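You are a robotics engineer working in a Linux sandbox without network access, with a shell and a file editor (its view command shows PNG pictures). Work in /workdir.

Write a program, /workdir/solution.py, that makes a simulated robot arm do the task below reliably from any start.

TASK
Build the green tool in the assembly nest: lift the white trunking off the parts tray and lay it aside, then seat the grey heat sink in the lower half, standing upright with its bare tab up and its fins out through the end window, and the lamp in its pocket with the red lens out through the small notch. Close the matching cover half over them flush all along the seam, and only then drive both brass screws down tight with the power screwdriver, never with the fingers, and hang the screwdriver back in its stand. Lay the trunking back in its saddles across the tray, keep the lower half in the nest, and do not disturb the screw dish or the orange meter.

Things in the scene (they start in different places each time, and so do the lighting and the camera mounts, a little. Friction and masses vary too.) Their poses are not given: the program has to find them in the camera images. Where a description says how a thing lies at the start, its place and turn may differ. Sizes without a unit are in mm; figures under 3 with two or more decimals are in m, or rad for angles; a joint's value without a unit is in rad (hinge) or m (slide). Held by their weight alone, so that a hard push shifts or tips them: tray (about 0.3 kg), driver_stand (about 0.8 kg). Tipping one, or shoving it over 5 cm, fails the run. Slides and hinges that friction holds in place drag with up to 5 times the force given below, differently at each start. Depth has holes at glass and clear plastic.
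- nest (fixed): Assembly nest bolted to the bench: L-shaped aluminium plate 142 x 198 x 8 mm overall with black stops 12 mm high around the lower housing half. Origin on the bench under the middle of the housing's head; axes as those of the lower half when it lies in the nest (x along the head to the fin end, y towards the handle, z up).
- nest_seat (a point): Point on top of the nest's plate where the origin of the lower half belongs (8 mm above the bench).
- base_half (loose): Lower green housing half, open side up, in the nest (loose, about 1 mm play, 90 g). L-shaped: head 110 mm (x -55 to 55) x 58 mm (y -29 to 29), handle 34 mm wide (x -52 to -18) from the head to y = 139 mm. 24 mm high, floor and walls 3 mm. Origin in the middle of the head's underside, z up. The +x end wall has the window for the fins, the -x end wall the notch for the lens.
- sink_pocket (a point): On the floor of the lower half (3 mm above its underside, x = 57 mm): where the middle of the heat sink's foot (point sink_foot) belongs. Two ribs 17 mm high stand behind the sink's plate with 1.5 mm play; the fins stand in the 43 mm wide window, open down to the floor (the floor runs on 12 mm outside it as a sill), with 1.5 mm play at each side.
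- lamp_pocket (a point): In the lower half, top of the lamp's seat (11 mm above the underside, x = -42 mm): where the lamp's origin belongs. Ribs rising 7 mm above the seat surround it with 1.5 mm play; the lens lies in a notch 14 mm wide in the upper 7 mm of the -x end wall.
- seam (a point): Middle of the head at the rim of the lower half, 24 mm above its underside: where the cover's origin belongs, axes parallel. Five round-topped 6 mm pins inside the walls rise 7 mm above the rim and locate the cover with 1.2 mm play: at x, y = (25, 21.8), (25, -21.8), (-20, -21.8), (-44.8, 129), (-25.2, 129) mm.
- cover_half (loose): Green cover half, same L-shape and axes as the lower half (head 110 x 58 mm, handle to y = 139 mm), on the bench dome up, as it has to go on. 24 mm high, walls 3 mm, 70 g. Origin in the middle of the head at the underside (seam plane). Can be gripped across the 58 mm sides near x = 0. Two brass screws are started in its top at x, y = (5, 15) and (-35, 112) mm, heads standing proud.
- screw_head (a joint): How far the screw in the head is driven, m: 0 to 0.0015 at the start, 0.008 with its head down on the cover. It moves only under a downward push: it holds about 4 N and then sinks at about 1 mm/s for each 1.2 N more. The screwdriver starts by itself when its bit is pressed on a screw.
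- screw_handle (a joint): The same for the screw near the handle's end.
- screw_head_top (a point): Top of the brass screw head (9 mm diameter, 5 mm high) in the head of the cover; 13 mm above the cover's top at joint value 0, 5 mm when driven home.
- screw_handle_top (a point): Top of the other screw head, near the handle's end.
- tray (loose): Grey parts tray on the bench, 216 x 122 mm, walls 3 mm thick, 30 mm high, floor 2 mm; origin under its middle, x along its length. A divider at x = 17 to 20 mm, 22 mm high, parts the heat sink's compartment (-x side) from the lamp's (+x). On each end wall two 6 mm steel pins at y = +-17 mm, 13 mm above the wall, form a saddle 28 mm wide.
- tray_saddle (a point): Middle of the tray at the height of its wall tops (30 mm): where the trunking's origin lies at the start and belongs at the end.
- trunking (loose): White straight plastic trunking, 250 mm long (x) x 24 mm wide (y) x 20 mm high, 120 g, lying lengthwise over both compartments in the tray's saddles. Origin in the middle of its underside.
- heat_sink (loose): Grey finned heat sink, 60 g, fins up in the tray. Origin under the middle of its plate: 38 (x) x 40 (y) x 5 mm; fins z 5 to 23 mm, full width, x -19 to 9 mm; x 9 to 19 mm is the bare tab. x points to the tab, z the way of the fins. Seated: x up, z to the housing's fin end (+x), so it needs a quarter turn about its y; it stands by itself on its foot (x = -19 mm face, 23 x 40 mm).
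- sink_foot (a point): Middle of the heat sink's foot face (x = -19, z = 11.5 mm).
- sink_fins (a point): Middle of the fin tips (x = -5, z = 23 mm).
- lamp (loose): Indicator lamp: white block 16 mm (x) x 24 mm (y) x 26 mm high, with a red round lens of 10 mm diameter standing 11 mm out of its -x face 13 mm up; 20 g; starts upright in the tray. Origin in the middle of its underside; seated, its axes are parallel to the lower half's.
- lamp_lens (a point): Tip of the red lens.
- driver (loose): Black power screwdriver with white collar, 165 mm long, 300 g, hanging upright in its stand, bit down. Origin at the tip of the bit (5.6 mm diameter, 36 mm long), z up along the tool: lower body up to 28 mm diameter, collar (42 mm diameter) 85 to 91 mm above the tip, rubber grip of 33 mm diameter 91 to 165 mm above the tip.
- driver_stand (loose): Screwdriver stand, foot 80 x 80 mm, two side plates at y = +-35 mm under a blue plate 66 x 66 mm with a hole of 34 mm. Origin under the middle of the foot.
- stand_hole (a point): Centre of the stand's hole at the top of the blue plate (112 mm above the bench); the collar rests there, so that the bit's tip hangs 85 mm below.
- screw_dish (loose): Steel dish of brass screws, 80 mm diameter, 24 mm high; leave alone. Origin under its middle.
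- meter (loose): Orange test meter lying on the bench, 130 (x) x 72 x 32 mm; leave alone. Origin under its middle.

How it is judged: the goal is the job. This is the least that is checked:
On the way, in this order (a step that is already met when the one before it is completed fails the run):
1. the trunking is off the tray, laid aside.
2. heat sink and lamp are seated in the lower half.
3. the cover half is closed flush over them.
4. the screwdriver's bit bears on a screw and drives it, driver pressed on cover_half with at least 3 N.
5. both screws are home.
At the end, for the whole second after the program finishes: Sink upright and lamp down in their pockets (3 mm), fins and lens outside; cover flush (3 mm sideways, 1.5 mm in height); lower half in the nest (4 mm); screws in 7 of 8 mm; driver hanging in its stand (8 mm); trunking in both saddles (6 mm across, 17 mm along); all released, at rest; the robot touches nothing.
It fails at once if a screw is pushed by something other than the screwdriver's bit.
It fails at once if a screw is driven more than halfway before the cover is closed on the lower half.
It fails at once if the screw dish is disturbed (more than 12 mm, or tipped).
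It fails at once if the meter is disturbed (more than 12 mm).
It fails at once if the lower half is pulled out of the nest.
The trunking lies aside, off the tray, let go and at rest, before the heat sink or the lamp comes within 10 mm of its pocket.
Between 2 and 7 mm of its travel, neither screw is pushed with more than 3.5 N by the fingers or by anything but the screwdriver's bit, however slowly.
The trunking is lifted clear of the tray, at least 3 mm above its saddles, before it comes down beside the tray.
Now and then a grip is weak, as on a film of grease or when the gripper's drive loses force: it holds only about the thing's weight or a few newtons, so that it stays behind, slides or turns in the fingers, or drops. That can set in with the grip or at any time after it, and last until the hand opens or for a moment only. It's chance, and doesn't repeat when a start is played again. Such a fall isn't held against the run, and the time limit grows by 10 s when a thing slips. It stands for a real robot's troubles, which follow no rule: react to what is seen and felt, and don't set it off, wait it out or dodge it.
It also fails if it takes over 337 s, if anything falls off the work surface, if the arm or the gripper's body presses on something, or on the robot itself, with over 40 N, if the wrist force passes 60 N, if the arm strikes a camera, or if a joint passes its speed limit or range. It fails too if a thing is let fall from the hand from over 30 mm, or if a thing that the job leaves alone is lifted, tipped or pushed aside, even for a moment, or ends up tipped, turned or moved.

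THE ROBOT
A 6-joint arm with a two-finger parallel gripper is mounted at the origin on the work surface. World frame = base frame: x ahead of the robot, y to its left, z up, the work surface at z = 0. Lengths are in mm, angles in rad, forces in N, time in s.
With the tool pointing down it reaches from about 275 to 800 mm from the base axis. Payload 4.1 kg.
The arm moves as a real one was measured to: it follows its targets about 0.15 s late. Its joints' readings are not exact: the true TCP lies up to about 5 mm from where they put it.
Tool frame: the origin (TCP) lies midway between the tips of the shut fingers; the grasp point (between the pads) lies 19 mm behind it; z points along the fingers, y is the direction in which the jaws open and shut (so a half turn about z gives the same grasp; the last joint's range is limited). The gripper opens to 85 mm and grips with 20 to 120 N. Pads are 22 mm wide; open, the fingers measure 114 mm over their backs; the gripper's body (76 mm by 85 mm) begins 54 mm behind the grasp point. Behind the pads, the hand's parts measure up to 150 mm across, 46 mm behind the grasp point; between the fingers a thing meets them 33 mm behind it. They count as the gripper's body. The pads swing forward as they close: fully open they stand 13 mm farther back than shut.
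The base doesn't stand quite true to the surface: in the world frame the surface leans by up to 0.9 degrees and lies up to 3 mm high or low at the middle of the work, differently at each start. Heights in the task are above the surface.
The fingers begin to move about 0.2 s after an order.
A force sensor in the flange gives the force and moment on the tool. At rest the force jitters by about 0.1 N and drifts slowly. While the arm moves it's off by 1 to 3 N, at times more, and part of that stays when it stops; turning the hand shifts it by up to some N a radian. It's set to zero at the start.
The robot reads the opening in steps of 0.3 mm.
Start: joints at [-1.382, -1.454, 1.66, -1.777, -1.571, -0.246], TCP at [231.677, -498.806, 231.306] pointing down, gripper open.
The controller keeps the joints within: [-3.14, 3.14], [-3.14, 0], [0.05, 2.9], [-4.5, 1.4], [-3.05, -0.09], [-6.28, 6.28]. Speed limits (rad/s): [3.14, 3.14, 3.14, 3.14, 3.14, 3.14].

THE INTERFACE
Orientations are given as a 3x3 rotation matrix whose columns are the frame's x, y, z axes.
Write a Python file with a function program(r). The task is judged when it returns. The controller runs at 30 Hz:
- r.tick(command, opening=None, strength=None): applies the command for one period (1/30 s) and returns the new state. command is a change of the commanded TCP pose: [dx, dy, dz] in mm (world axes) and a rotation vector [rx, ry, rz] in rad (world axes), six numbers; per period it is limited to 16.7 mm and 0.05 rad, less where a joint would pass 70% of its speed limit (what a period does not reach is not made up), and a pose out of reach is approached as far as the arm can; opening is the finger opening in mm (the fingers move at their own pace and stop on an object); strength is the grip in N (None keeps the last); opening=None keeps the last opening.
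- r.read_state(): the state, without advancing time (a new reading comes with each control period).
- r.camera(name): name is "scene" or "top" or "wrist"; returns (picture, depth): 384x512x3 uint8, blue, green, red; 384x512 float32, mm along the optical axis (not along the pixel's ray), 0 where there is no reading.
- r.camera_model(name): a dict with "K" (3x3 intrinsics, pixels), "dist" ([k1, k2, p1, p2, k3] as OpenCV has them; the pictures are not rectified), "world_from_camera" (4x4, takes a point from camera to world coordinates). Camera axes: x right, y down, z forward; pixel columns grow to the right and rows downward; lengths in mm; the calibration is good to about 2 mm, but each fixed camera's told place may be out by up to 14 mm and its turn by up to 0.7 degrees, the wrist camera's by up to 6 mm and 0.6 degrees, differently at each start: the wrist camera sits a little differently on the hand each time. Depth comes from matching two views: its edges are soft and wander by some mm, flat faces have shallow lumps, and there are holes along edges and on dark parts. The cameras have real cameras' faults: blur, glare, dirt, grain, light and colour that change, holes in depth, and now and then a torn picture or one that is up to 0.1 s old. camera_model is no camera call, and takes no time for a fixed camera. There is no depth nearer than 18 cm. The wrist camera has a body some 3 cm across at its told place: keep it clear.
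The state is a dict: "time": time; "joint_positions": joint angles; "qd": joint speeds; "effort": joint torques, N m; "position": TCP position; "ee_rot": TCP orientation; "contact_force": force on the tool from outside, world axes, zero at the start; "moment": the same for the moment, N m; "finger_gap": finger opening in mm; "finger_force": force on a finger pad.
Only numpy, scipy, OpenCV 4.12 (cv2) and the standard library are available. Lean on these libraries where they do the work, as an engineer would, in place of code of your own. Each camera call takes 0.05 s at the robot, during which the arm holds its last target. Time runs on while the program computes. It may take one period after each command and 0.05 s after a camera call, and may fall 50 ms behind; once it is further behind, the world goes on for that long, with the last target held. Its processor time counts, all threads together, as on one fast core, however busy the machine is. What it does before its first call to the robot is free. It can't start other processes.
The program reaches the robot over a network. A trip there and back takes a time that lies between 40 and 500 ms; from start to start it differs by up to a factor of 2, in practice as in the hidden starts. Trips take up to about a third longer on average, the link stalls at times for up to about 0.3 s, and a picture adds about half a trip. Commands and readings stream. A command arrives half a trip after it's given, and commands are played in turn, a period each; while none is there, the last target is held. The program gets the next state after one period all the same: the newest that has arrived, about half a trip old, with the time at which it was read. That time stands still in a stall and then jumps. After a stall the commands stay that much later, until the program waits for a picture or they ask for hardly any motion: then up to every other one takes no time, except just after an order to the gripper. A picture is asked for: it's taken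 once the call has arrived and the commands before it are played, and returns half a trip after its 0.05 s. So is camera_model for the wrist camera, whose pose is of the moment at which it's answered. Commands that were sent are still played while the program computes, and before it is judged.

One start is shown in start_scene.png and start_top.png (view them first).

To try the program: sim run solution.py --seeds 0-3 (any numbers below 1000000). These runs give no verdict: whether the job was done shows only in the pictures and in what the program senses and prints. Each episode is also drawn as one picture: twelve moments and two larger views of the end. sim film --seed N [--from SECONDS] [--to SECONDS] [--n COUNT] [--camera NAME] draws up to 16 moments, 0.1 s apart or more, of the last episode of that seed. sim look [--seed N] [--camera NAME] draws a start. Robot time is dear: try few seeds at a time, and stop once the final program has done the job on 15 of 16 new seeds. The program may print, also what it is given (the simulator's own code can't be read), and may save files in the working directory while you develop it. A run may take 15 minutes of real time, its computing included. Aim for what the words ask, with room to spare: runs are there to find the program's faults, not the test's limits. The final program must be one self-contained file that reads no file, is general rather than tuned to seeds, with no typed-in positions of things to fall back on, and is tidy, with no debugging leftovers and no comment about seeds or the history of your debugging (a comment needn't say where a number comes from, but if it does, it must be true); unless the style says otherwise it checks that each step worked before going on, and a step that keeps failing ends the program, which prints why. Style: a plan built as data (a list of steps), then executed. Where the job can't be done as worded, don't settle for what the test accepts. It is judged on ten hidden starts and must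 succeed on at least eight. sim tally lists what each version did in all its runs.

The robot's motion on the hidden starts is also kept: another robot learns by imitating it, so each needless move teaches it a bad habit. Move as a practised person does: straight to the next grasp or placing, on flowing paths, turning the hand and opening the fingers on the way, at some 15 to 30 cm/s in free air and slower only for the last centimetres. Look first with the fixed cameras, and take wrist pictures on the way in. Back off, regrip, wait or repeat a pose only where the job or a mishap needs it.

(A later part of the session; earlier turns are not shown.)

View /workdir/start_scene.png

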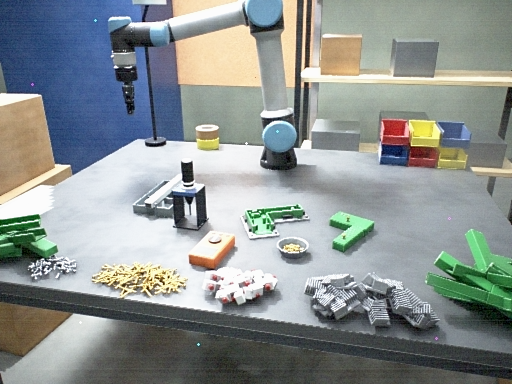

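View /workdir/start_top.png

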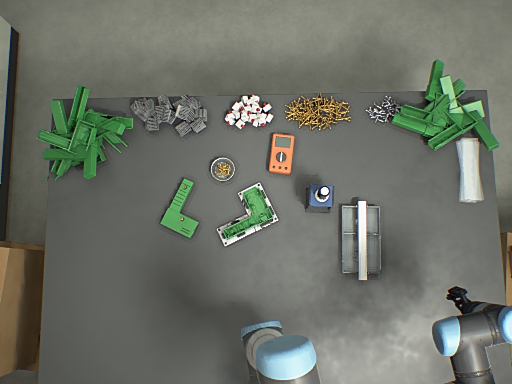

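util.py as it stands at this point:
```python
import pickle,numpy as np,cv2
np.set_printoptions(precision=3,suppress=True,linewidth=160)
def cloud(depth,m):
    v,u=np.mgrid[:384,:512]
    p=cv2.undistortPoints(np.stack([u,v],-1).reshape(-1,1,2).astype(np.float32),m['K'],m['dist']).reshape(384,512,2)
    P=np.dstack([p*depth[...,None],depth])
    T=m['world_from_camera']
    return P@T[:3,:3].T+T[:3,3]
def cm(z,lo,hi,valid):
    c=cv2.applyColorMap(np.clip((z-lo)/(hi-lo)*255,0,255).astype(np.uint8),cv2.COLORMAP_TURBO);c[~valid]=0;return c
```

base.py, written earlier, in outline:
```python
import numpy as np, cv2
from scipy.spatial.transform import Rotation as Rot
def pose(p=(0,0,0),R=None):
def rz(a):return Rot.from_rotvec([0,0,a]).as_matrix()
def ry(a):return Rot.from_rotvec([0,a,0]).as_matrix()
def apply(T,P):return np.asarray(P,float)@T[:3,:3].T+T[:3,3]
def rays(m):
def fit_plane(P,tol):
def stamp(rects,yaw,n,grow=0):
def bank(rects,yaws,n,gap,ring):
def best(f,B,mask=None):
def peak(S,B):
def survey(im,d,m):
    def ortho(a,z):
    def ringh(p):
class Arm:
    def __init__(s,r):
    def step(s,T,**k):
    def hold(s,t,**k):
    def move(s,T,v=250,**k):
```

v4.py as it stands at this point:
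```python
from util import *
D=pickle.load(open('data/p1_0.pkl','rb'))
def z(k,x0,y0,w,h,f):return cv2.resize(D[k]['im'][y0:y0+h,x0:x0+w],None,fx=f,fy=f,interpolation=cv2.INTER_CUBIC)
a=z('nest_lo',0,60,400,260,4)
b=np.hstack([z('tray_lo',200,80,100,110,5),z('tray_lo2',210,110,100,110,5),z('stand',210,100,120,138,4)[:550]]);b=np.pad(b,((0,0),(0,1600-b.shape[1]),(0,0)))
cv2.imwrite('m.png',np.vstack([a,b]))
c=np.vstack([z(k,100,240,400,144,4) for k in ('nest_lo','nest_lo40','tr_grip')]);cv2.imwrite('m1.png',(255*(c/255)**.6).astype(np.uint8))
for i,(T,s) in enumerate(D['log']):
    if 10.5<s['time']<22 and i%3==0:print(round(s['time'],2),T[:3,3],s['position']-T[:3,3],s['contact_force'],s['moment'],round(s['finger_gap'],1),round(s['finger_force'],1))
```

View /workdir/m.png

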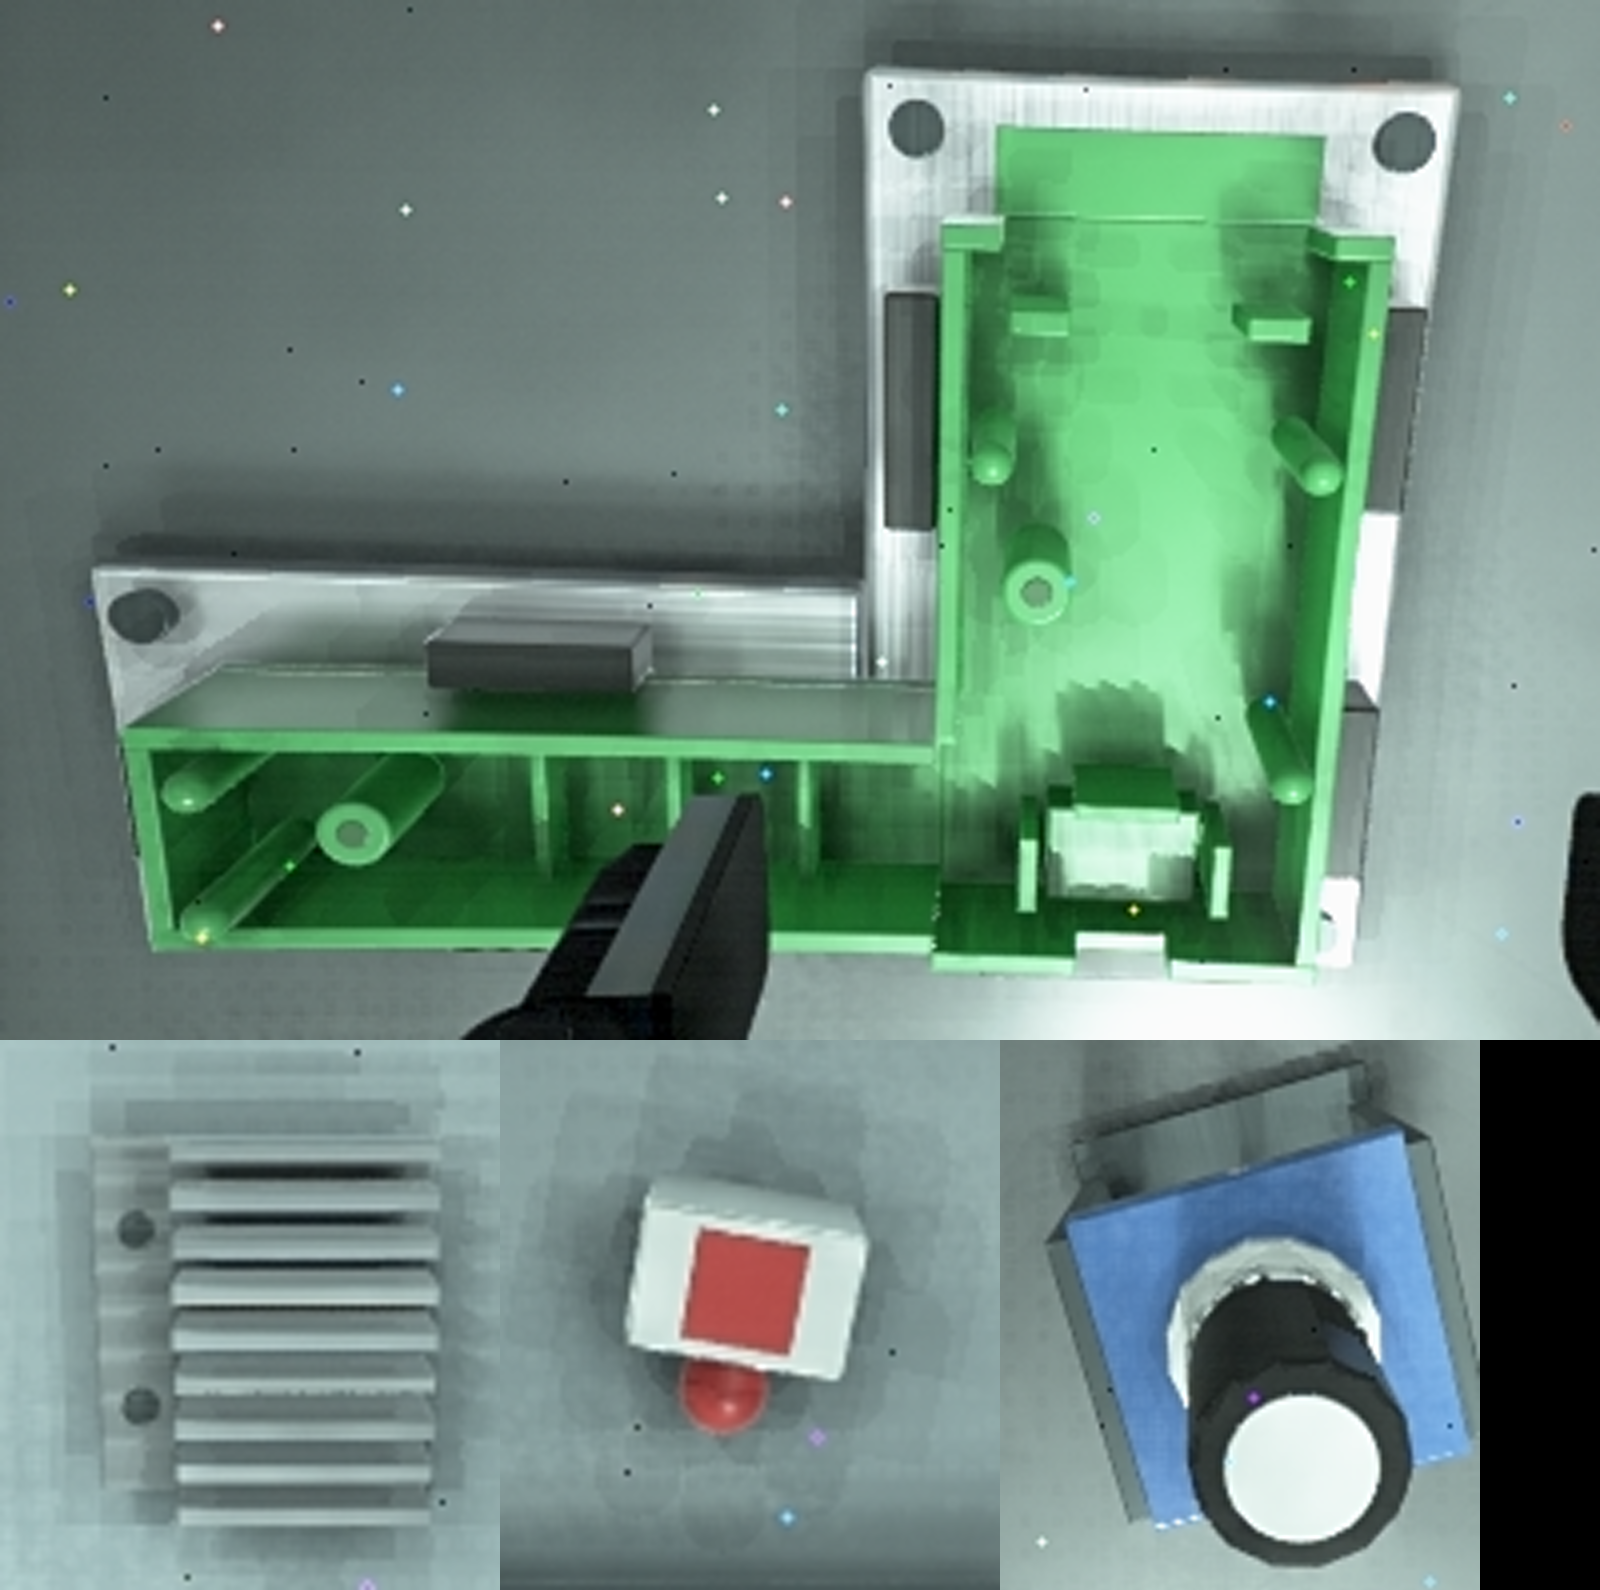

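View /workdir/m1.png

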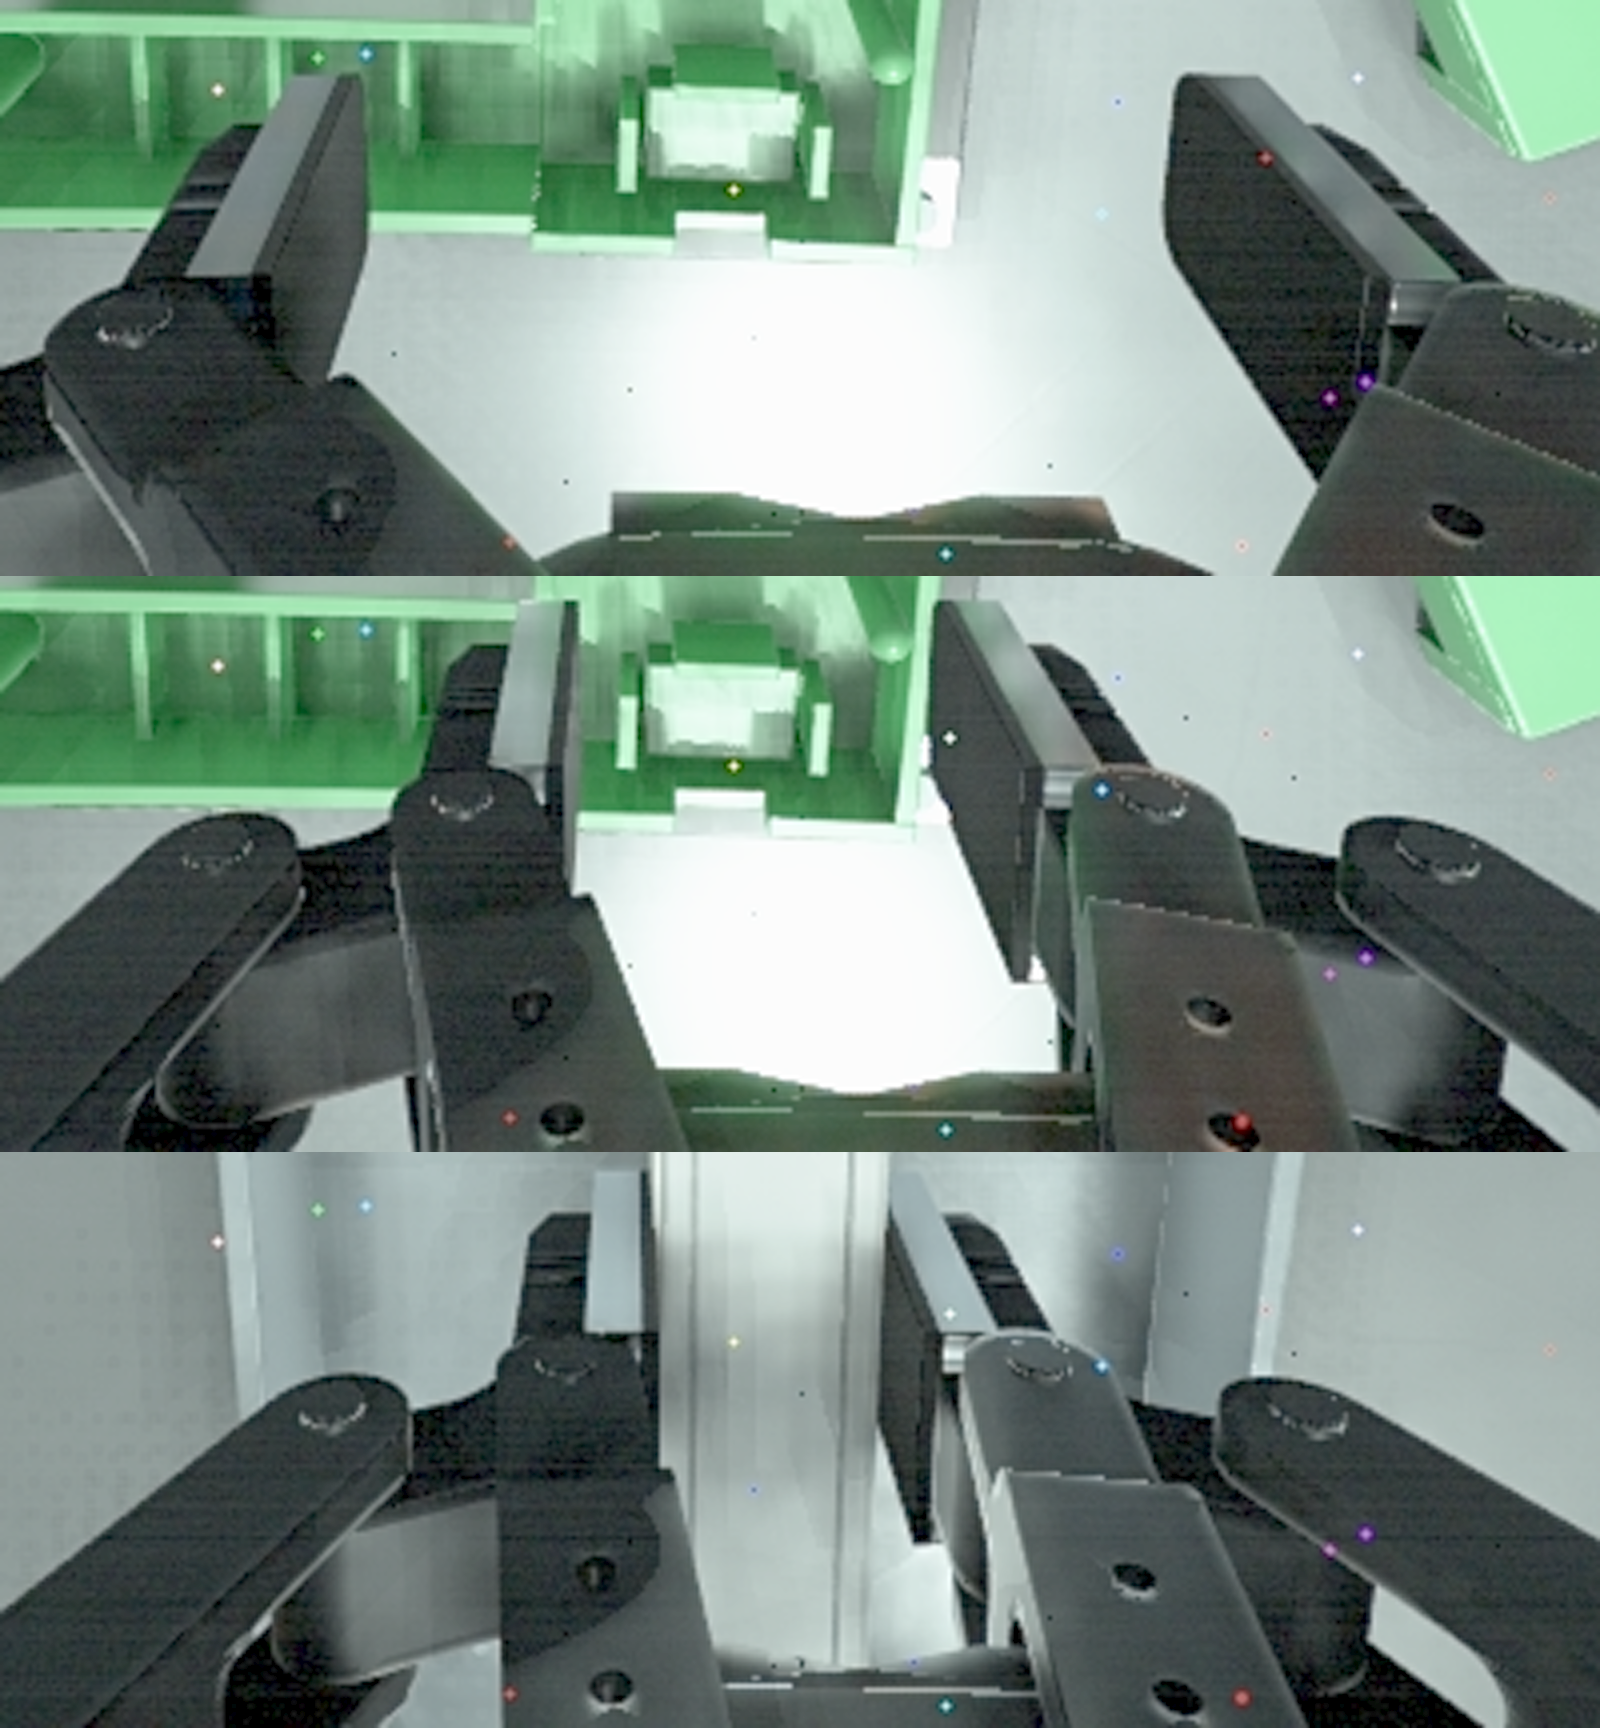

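```bash
cd /workdir; cat > p2.py <<'E'
import pickle,os,time
def program(r):
    np.set_printoptions(precision=3,suppress=True)
    t0=time.time()
    top=(r.camera('top'),r.camera_model('top'));m=r.camera_model('wrist');print('cam',time.time()-t0)
    o=survey(*top[0],top[1])
    A=Arm(r);D={'top':top,'o':o,'m':m}
    D['start']=A.snap()
    n=o['nest'];nc=n[:2]+rz(n[2])[:2,:2]@[-10,40]
    t0=time.time();t1=A.s['time']
    A.move(pose([nc[0],nc[1],235],rz(-1.5)@DOWN),v=400);print('move',time.time()-t0,A.s['time']-t1)
    for i,y in enumerate([-1.5,0,1.5,3]):
        A.move(pose([nc[0],nc[1],235],rz(y)@DOWN));t0=time.time();D[f'y{i}']=A.snap();print('snap',time.time()-t0)
    A.hold(.8,opening=0);D['shut']=A.snap()
    k=int(abs(n[0]*1000+n[1]))
    pickle.dump(D,open(f'/workdir/data/p2_{k}.pkl','wb'))
E
cat base.py p2.py > probe2.py; time sim run probe2.py --seeds 11-14; ls data
```

```text
seed 11: ran (13.84 s, 0.28 s of it while the program computed)
  peaks (forces smoothed over 0.04 s; joint_speed as a share of its limit): {'wrist_N': 0.7, 'joint_speed': 0.4}
  printed:
    cam 10.286523580551147
    move 7.0528318881988525 2.2
    snap 2.849740505218506
    snap 3.174802541732788
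    snap 3.445038080215454
    snap 3.0917088985443115
seed 12: ran (14.18 s, 0.31 s of it while the program computed)
  peaks (forces smoothed over 0.04 s; joint_speed as a share of its limit): {'wrist_N': 0.65, 'joint_speed': 0.4}
  printed:
    cam 11.065780878067017
    move 7.9584739208221436 2.3667
    snap 3.6693782806396484
    snap 3.6094839572906494
    snap 3.8929672241210938
    snap 3.668389081954956
seed 13: ran (14.1 s, 0.29 s of it while the program computed)
  peaks (forces smoothed over 0.04 s; joint_speed as a share of its limit): {'wrist_N': 0.65, 'joint_speed': 0.4}
  printed:
    cam 10.27399468421936
    move 8.696974515914917 2.3583000000000003
    snap 3.973024845123291
    snap 3.2029707431793213
    snap 3.415187120437622
    snap 3.660280704498291
seed 14: ran (14.26 s, 0.28 s of it while the program computed)
  peaks (forces smoothed over 0.04 s; joint_speed as a share of its limit): {'wrist_N': 0.76, 'joint_speed': 0.4}
  printed:
    cam 10.858109951019287
    move 7.293209075927734 2.0
    snap 4.192883253097534
    snap 3.774681806564331
    snap 3.753068208694458
    snap 4.049530267715454
seed 11 drawn, picture: /workdir/pics/film_13_11.png
seed 12 drawn, picture: /workdir/pics/film_13_12.png
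seed 13 drawn, picture: /workdir/pics/film_13_13.png
seed 14 drawn, picture: /workdir/pics/film_13_14.png
4 run
p0_0.pkl
p0_1.pkl
p0_2.pkl
p0_3.pkl
p0_4.pkl
p0_5.pkl
p0_6.pkl
p0_7.pkl
p1_0.pkl
p2_495992.pkl
p2_503988.pkl
p2_519932.pkl
p2_571832.pkl

real	1m34.524s
user	0m0.151s
sys	0m0.053s
```

```bash
cd /workdir; cat > vis.py <<'E'
from dataclasses import dataclass, field
import cv2
import numpy as np
from scipy.spatial.transform import Rotation
cv2.setNumThreads(1)
inv = np.linalg.inv
X, Y, Z = np.eye(3)

def pose(position=(0, 0, 0), turn=(0, 0, 0)):
    T = np.eye(4)
    T[:3, 3] = position
    T[:3, :3] = turn if np.ndim(turn) == 2 else Rotation.from_rotvec(turn).as_matrix()
    return T

def apply(T, points):
    return np.asarray(points, float) @ T[:3, :3].T + T[:3, 3]

def line(z, *corners):
    points = [(x, y, z) for x, y in corners]
    return list(zip(points, points[1:]))

def rectangle(x0, x1, y0, y1, z):
    return line(z, (x0, y0), (x1, y0), (x1, y1), (x0, y1), (x0, y0))

def box_edges(x0, x1, y0, y1, z0, z1):
    uprights = [((x, y, z0), (x, y, z1)) for x in (x0, x1) for y in (y0, y1)]
    return rectangle(x0, x1, y0, y1, z0) + rectangle(x0, x1, y0, y1, z1) + uprights

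def circle(x, y, z, radius, sides=12):
    angles = np.linspace(0, 2 * np.pi, sides + 1)
    return line(z, *zip(x + radius * np.cos(angles), y + radius * np.sin(angles)))

class Shape:
    def __init__(self, boxes, edges, piece=8.0):
        self.boxes = np.array(boxes, float).reshape(-1, 3, 2)
        cuts = [np.linspace(a, b, 1 + max(1, round(np.linalg.norm(np.subtract(a, b)) / piece))) for a, b in edges]
        self.pieces = np.array([pair for c in cuts for pair in zip(c, c[1:])])
        self.ids = np.concatenate([[i]*(len(c)-1) for i,c in enumerate(cuts)])

    def first_hit(self, origin, directions):
        with np.errstate(divide="ignore", invalid="ignore"):
            t = (self.boxes - origin[:, None])[None] / directions[:, None, :, None]
        enter, leave = t.min(3).max(2), t.max(3).min(2)
        return np.where((enter < leave - 1e-4) & (enter > 0), enter, np.inf).min(1, initial=np.inf)

def tip_setback(gap):
    return 57.2 - np.sqrt(57.5 ** 2 - (gap / 2 - 5.7) ** 2)

def hand_shape(gap, grow=0):
    g, tip = gap / 2, -tip_setback(gap)
    boxes, edges = [(-38, 38, -43, 43, -150, -73), (-15, 15, -30, 30, -75, -66)], []
    for s in (-1, 1):
        def span(a, b): return sorted((s * a, s * b))
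        boxes += [(-11, 11, *span(g, g + 7.5), tip - 37.5, tip),
                  (-7, 7, *span(g + 7.5, g + 15), tip - 40, tip - 7),
                  (-14, 14, *span(g + 1, g + 38), tip - 56, tip - 38),
                  (-20, 20, *span(g / 2 + 3, g + 45), tip - 80, tip - 52)]
        edges += [((11, s * (g + 1.5), tip), (11, s * (g + 6.5), tip)),
                  ((8, s * g, tip), (-8, s * g, tip)),
                  ((-11, s * g, tip - 4), (-11, s * g, tip - 22)),
                  ((11, s * (g + 7.5), tip - 1), (11, s * (g + 7.5), tip - 36)),
                  ((11, s * (g + 1.5), tip - 2), (11, s * (g + 1.5), tip - 36)),
                  ((11, s * (g + 2), tip - 37.5), (11, s * (g + 7), tip - 37.5))]
    return Shape(np.array(boxes) + grow * np.array([-1, 1] * 3), edges, 6)

BASE = Shape(
    [(-55, 55, -29, -26, 0, 24), (-21, 55, 26, 29, 0, 24), (-55, -52, -29, -7, 0, 24), (-55, -52, 7, 29, 0, 24),
     (52, 55, -29, -21.5, 0, 24), (52, 55, 21.5, 29, 0, 24), (-52, -49, 29, 139, 0, 24), (-21, -18, 29, 139, 0, 24),
     (-52, -18, 136, 139, 0, 24), (-55, 67, -21.5, 21.5, 0, 3)],
    line(24, (-52, -7), (-55, -7), (-55, -29), (55, -29), (55, -21.5), (52, -21.5), (52, -26), (-52, -26), (-52, -7))
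    + line(24, (-52, 29), (-52, 139), (-18, 139), (-18, 29), (55, 29), (55, 21.5), (52, 21.5), (52, 26), (-21, 26), (-21, 136), (-49, 136), (-49, 29))
    + line(24, (-52, 26), (-52, 7), (-55, 7), (-55, 29))
    + line(3, (55, -21.5), (67, -21.5), (67, 21.5), (55, 21.5)))

class View:
    def __init__(self, picture, depth, lens, camera):
        smooth = cv2.medianBlur(picture, 3)
        hot = cv2.absdiff(picture, smooth).max(2, keepdims=True) > 45
        self.picture = np.where(hot, smooth, picture).astype(np.float32)
        self.depth, self.lens, self.camera = depth, lens, camera

    def project(self, points):
        local = apply(inv(self.camera), points)
        xy = local[..., :2] / np.maximum(local[..., 2:], 1)
        xy = xy * (1 + self.lens["dist"][0] * (xy ** 2).sum(-1, keepdims=True))
        K = self.lens["K"]
        return xy * [K[0, 0], K[1, 1]] + K[:2, 2]

    def sample(self, image, pixels):
        flat = pixels.reshape(len(pixels), -1, 2).astype(np.float32)
        values = cv2.remap(image, flat, None, cv2.INTER_LINEAR)
        return values.reshape(pixels.shape[:-1] + image.shape[2:])

    def visible(self, points, blockers):
        pixels = self.project(points)
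        seen = ((pixels > 5) & (pixels < np.array(self.depth.shape[::-1]) - 6)).all(1)
        for shape, T in blockers:
            eye = apply(inv(T), self.camera[:3, 3])
            seen &= shape.first_hit(eye, apply(inv(T), points) - eye) > 0.997
        return seen

    def profiles(self, pieces, T, reach):
        offsets = np.arange(-reach - 1, reach + 1.01, 0.5)
        ends = self.project(apply(T, pieces))
        along = ends[:, 1] - ends[:, 0]
        normal = along[:, ::-1] * [1, -1] / np.linalg.norm(along, axis=1, keepdims=True)
        spots = ends[:, :1] + along[:, None] * np.linspace(0.12, 0.88, 8)[:, None]
        colour = self.sample(self.picture, spots[:, :, None] + normal[:, None, None] * offsets[:, None]).mean(1)
        slope = np.linalg.norm(colour[:, 4:] - colour[:, :-4] + colour[:, 3:-1] - colour[:, 1:-3], axis=2) / 3
        return offsets[2:-2], slope, normal

    def shifts(self, middles, normal, T, moves):
        here = self.project(apply(T, middles))
        return np.stack([((self.project(apply(T @ twist(m * 0.05), middles)) - here) * normal).sum(1) / 0.05 for m in moves], 1)

    def peaks(self, pieces, T, reach=2):
        offsets, slope, normal = self.profiles(pieces, T, reach)
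        rows = np.arange(len(slope))
        inner = slope[:, 1:-1]
        crest = (inner >= slope[:, :-2]) & (inner > slope[:, 2:])
        i = 1 + np.argmax(crest * inner * np.exp(-0.5 * (offsets[1:-1] / 1.2) ** 2), 1)
        a, b, c = slope[rows, i - 1], slope[rows, i], slope[rows, i + 1]
        miss = offsets[i] + 0.25 * np.clip((a - c) / np.minimum(a - 2 * b + c, -1e-6), -1, 1)
        return miss, crest.any(1) * b ** 2 / (b ** 2 + 10 ** 2), normal

def twist(v):
    return pose(v[:3], np.radians(v[3:]))

def fit(view, shape, T, search, slack, blockers=()):
    """search: {axis: range}; slack: 6 sigmas"""
    pieces = shape.pieces
    seen = view.visible(apply(T, pieces.reshape(-1, 3)*0.9+0.1*pieces[:,::-1].reshape(-1,3)), [(shape, T), *blockers]).reshape(-1, 2).all(1)
    seen &= np.linalg.norm(np.diff(view.project(apply(T, pieces)), axis=1)[:, 0], axis=1) > 2
    pieces = pieces[seen]
    if len(pieces) < 4:
        return T, 0.0, None
    middles, start = pieces.mean(1), T
    if search:
        axes = np.eye(6)[list(search)]
        J = view.shifts(middles, view.profiles(pieces, T, 1)[2], T, axes)
        spans = np.array(list(search.values())) * np.abs(J).max(0)
        grid = np.stack(np.meshgrid(*[np.linspace(-r, r, 2 * min(int(s) + 1, 16) + 1) for r, s in zip(search.values(), spans)]), -1).reshape(-1, len(axes))
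        offsets, slope, _ = view.profiles(pieces, T, int(spans.sum()) + 1)
        index = np.rint(((grid @ J.T).astype(np.float32) - offsets[0]) * 2).astype(int)
        score = (slope / (slope + 25))[np.arange(len(pieces)), index].mean(1)
        T = T @ twist(grid[score.argmax()] @ axes)
    free = np.flatnonzero(slack)
    prior = np.diag(0.4 / np.asarray(slack, float)[free])
    for scale in (1.5, 1.0, 0.7, 0.5):
        miss, strength, normal = view.peaks(pieces, T)
        J = view.shifts(middles, normal, T, np.eye(6)[free])
        weight = np.sqrt(strength) / (1 + (miss / scale) ** 2)
        gone = inv(start) @ T
        gone = np.r_[gone[:3, 3], Rotation.from_matrix(gone[:3, :3]).as_rotvec(degrees=True)][free]
        step = np.zeros(6)
        step[free] = np.linalg.lstsq(np.vstack([J * weight[:, None], prior]), np.r_[miss * weight, -prior @ gone], rcond=None)[0]
        T = T @ twist(step)
    return T, float(np.mean(strength * (abs(miss) < 0.8))), (pieces,miss,strength,shape.ids[seen])
E
cat > dbg.py <<'E'
from util import *
from vis import *
import base
TC=pose([78.22,-13.635,-142.755],Rotation.from_matrix([[-0.001,-0.952,-0.305],[1,-0.001,0.001],[-0.001,-0.305,0.952]]).as_matrix())
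def v6(T):return np.r_[T[:3,3],Rotation.from_matrix(T[:3,:3]).as_rotvec(degrees=True)]
def draw(view,items,f=3,crop=None,gamma=1):
    im=cv2.resize((255*(view.picture/255)**gamma).astype(np.uint8),None,fx=f,fy=f,interpolation=cv2.INTER_CUBIC)
    for pieces,T,col in items:
        P=(view.project(apply(T,pieces))+.5)*f-.5
        for a,b in P:
            a,b=a*.75+b*.25,a*.25+b*.75
            cv2.line(im,tuple(np.rint(a*16).astype(int)),tuple(np.rint(b*16).astype(int)),col,1,cv2.LINE_AA,4)
    if crop:im=im[crop[1]*f:crop[3]*f,crop[0]*f:crop[2]*f]
    return im
def bench(S,m,C):
    W=apply(S['T']@C,base.rays(m)*S['d'][...,None]);return base.fit_plane(W[S['d']>0][::7],1.5)
E
cat > v5.py <<'E'
from dbg import *
import glob,time
from scipy.optimize import least_squares
D=pickle.load(open('data/p1_0.pkl','rb'));s=D['nest'];print(D['m']['dist'])
out=[];GT={}
for fn in sorted(glob.glob('data/p2_*')):
    D=pickle.load(open(fn,'rb'));m=D['m'];n=D['o']['nest']
    V=[];Ts=[]
    for i in range(4):
        S=D[f'y{i}'];v=View(S['im'],S['d'],m,S['T']@TC);c=bench(S,m,TC)
        T=pose([n[0],n[1],c@[n[0],n[1],1]+8],[0,0,n[2]])
        bl=[(hand_shape(85.4,3),S['T'])]
        T,q,_=fit(v,BASE,T,{0:22,1:22,5:4},[30,30,1,.5,.5,10],bl)
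        T,q,info=fit(v,BASE,T,{0:4,1:4,5:2},[30,30,10,2,2,10],bl)
        print(fn,i,v6(T),round(q,2),'plane',np.degrees(c[:2]),c@[T[0,3],T[1,3],1]+8)
        V.append((v,S,info));Ts.append(T)
        if i==1:out.append(draw(v,[(info[0],T,(0,0,255))],2))
cv2.imwrite('m.png',np.vstack([np.hstack(out[:2]),np.hstack(out[2:])]))
E
python3 v5.py
```

View /workdir/m.png

```text
[0.153 0.    0.    0.    0.   ]
data/p2_495992.pkl 0 [497.174 -20.245  15.437  -0.142  -0.936 -19.502] 0.82 plane [ 1.123 -0.357] 16.73765489034242
data/p2_495992.pkl 1 [497.689 -17.74   15.322   0.134  -0.574 -19.495] 0.85 plane [ 0.807 -0.253] 16.719416883139054
data/p2_495992.pkl 2 [495.155 -17.546  15.102  -0.839  -0.654 -19.459] 0.82 plane [ 0.694 -0.598] 17.025299097103638
data/p2_495992.pkl 3 [494.575 -19.61   15.311  -0.002  -1.393 -19.411] 0.89 plane [ 1.012 -0.712] 17.109721412631167
data/p2_503988.pkl 0 [484.538 -23.959  14.357  -0.254   0.09  -30.528] 0.84 plane [-0.47  -0.145] 14.863682689235333
data/p2_503988.pkl 1 [490.316 -27.252  14.315  -0.362  -0.343 -30.425] 0.9 plane [ 0.141 -0.185] 14.596403377089487
data/p2_503988.pkl 2 [493.759 -22.044  13.371  -0.043   0.135 -30.482] 0.88 plane [0.224 0.417] 14.036598246630529
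data/p2_503988.pkl 3 [488.633 -17.688  13.903   0.501   0.719 -30.413] 0.89 plane [-0.369  0.535] 14.211078308845003
data/p2_519932.pkl 0 [529.498 -59.997   7.212  -0.079  -0.288 -17.258] 0.88 plane [ 0.132 -0.304] 5.769430559743386
data/p2_519932.pkl 1 [528.702 -69.341   7.331  -0.819  -0.812 -17.166] 0.9 plane [ 0.543 -0.944] 6.2714102053099525
data/p2_519932.pkl 2 [538.    -70.845   7.305  -0.588  -1.579 -17.193] 0.83 plane [ 1.214 -0.576] 6.196887974671393
data/p2_519932.pkl 3 [540.07  -61.554   6.224   0.441  -0.744 -17.154] 0.88 plane [0.894 0.118] 5.638674131626669
data/p2_571832.pkl 0 [ 574.612 -177.667   13.386   -0.366   -0.465  -19.391] 0.91 plane [ 0.936 -0.549] 13.322034963774234
data/p2_571832.pkl 1 [ 573.585 -180.83    13.385   -0.197   -0.529  -19.365] 0.88 plane [ 0.806 -0.297] 13.069052902856416
data/p2_571832.pkl 2 [ 576.472 -182.346   13.426   -0.633   -0.008  -19.418] 0.93 plane [ 0.544 -0.407] 13.17306979458099
data/p2_571832.pkl 3 [ 577.413 -179.254   14.691   -1.33     1.171  -19.49 ] 0.86 plane [ 0.634 -0.668] 13.420689778357255
```

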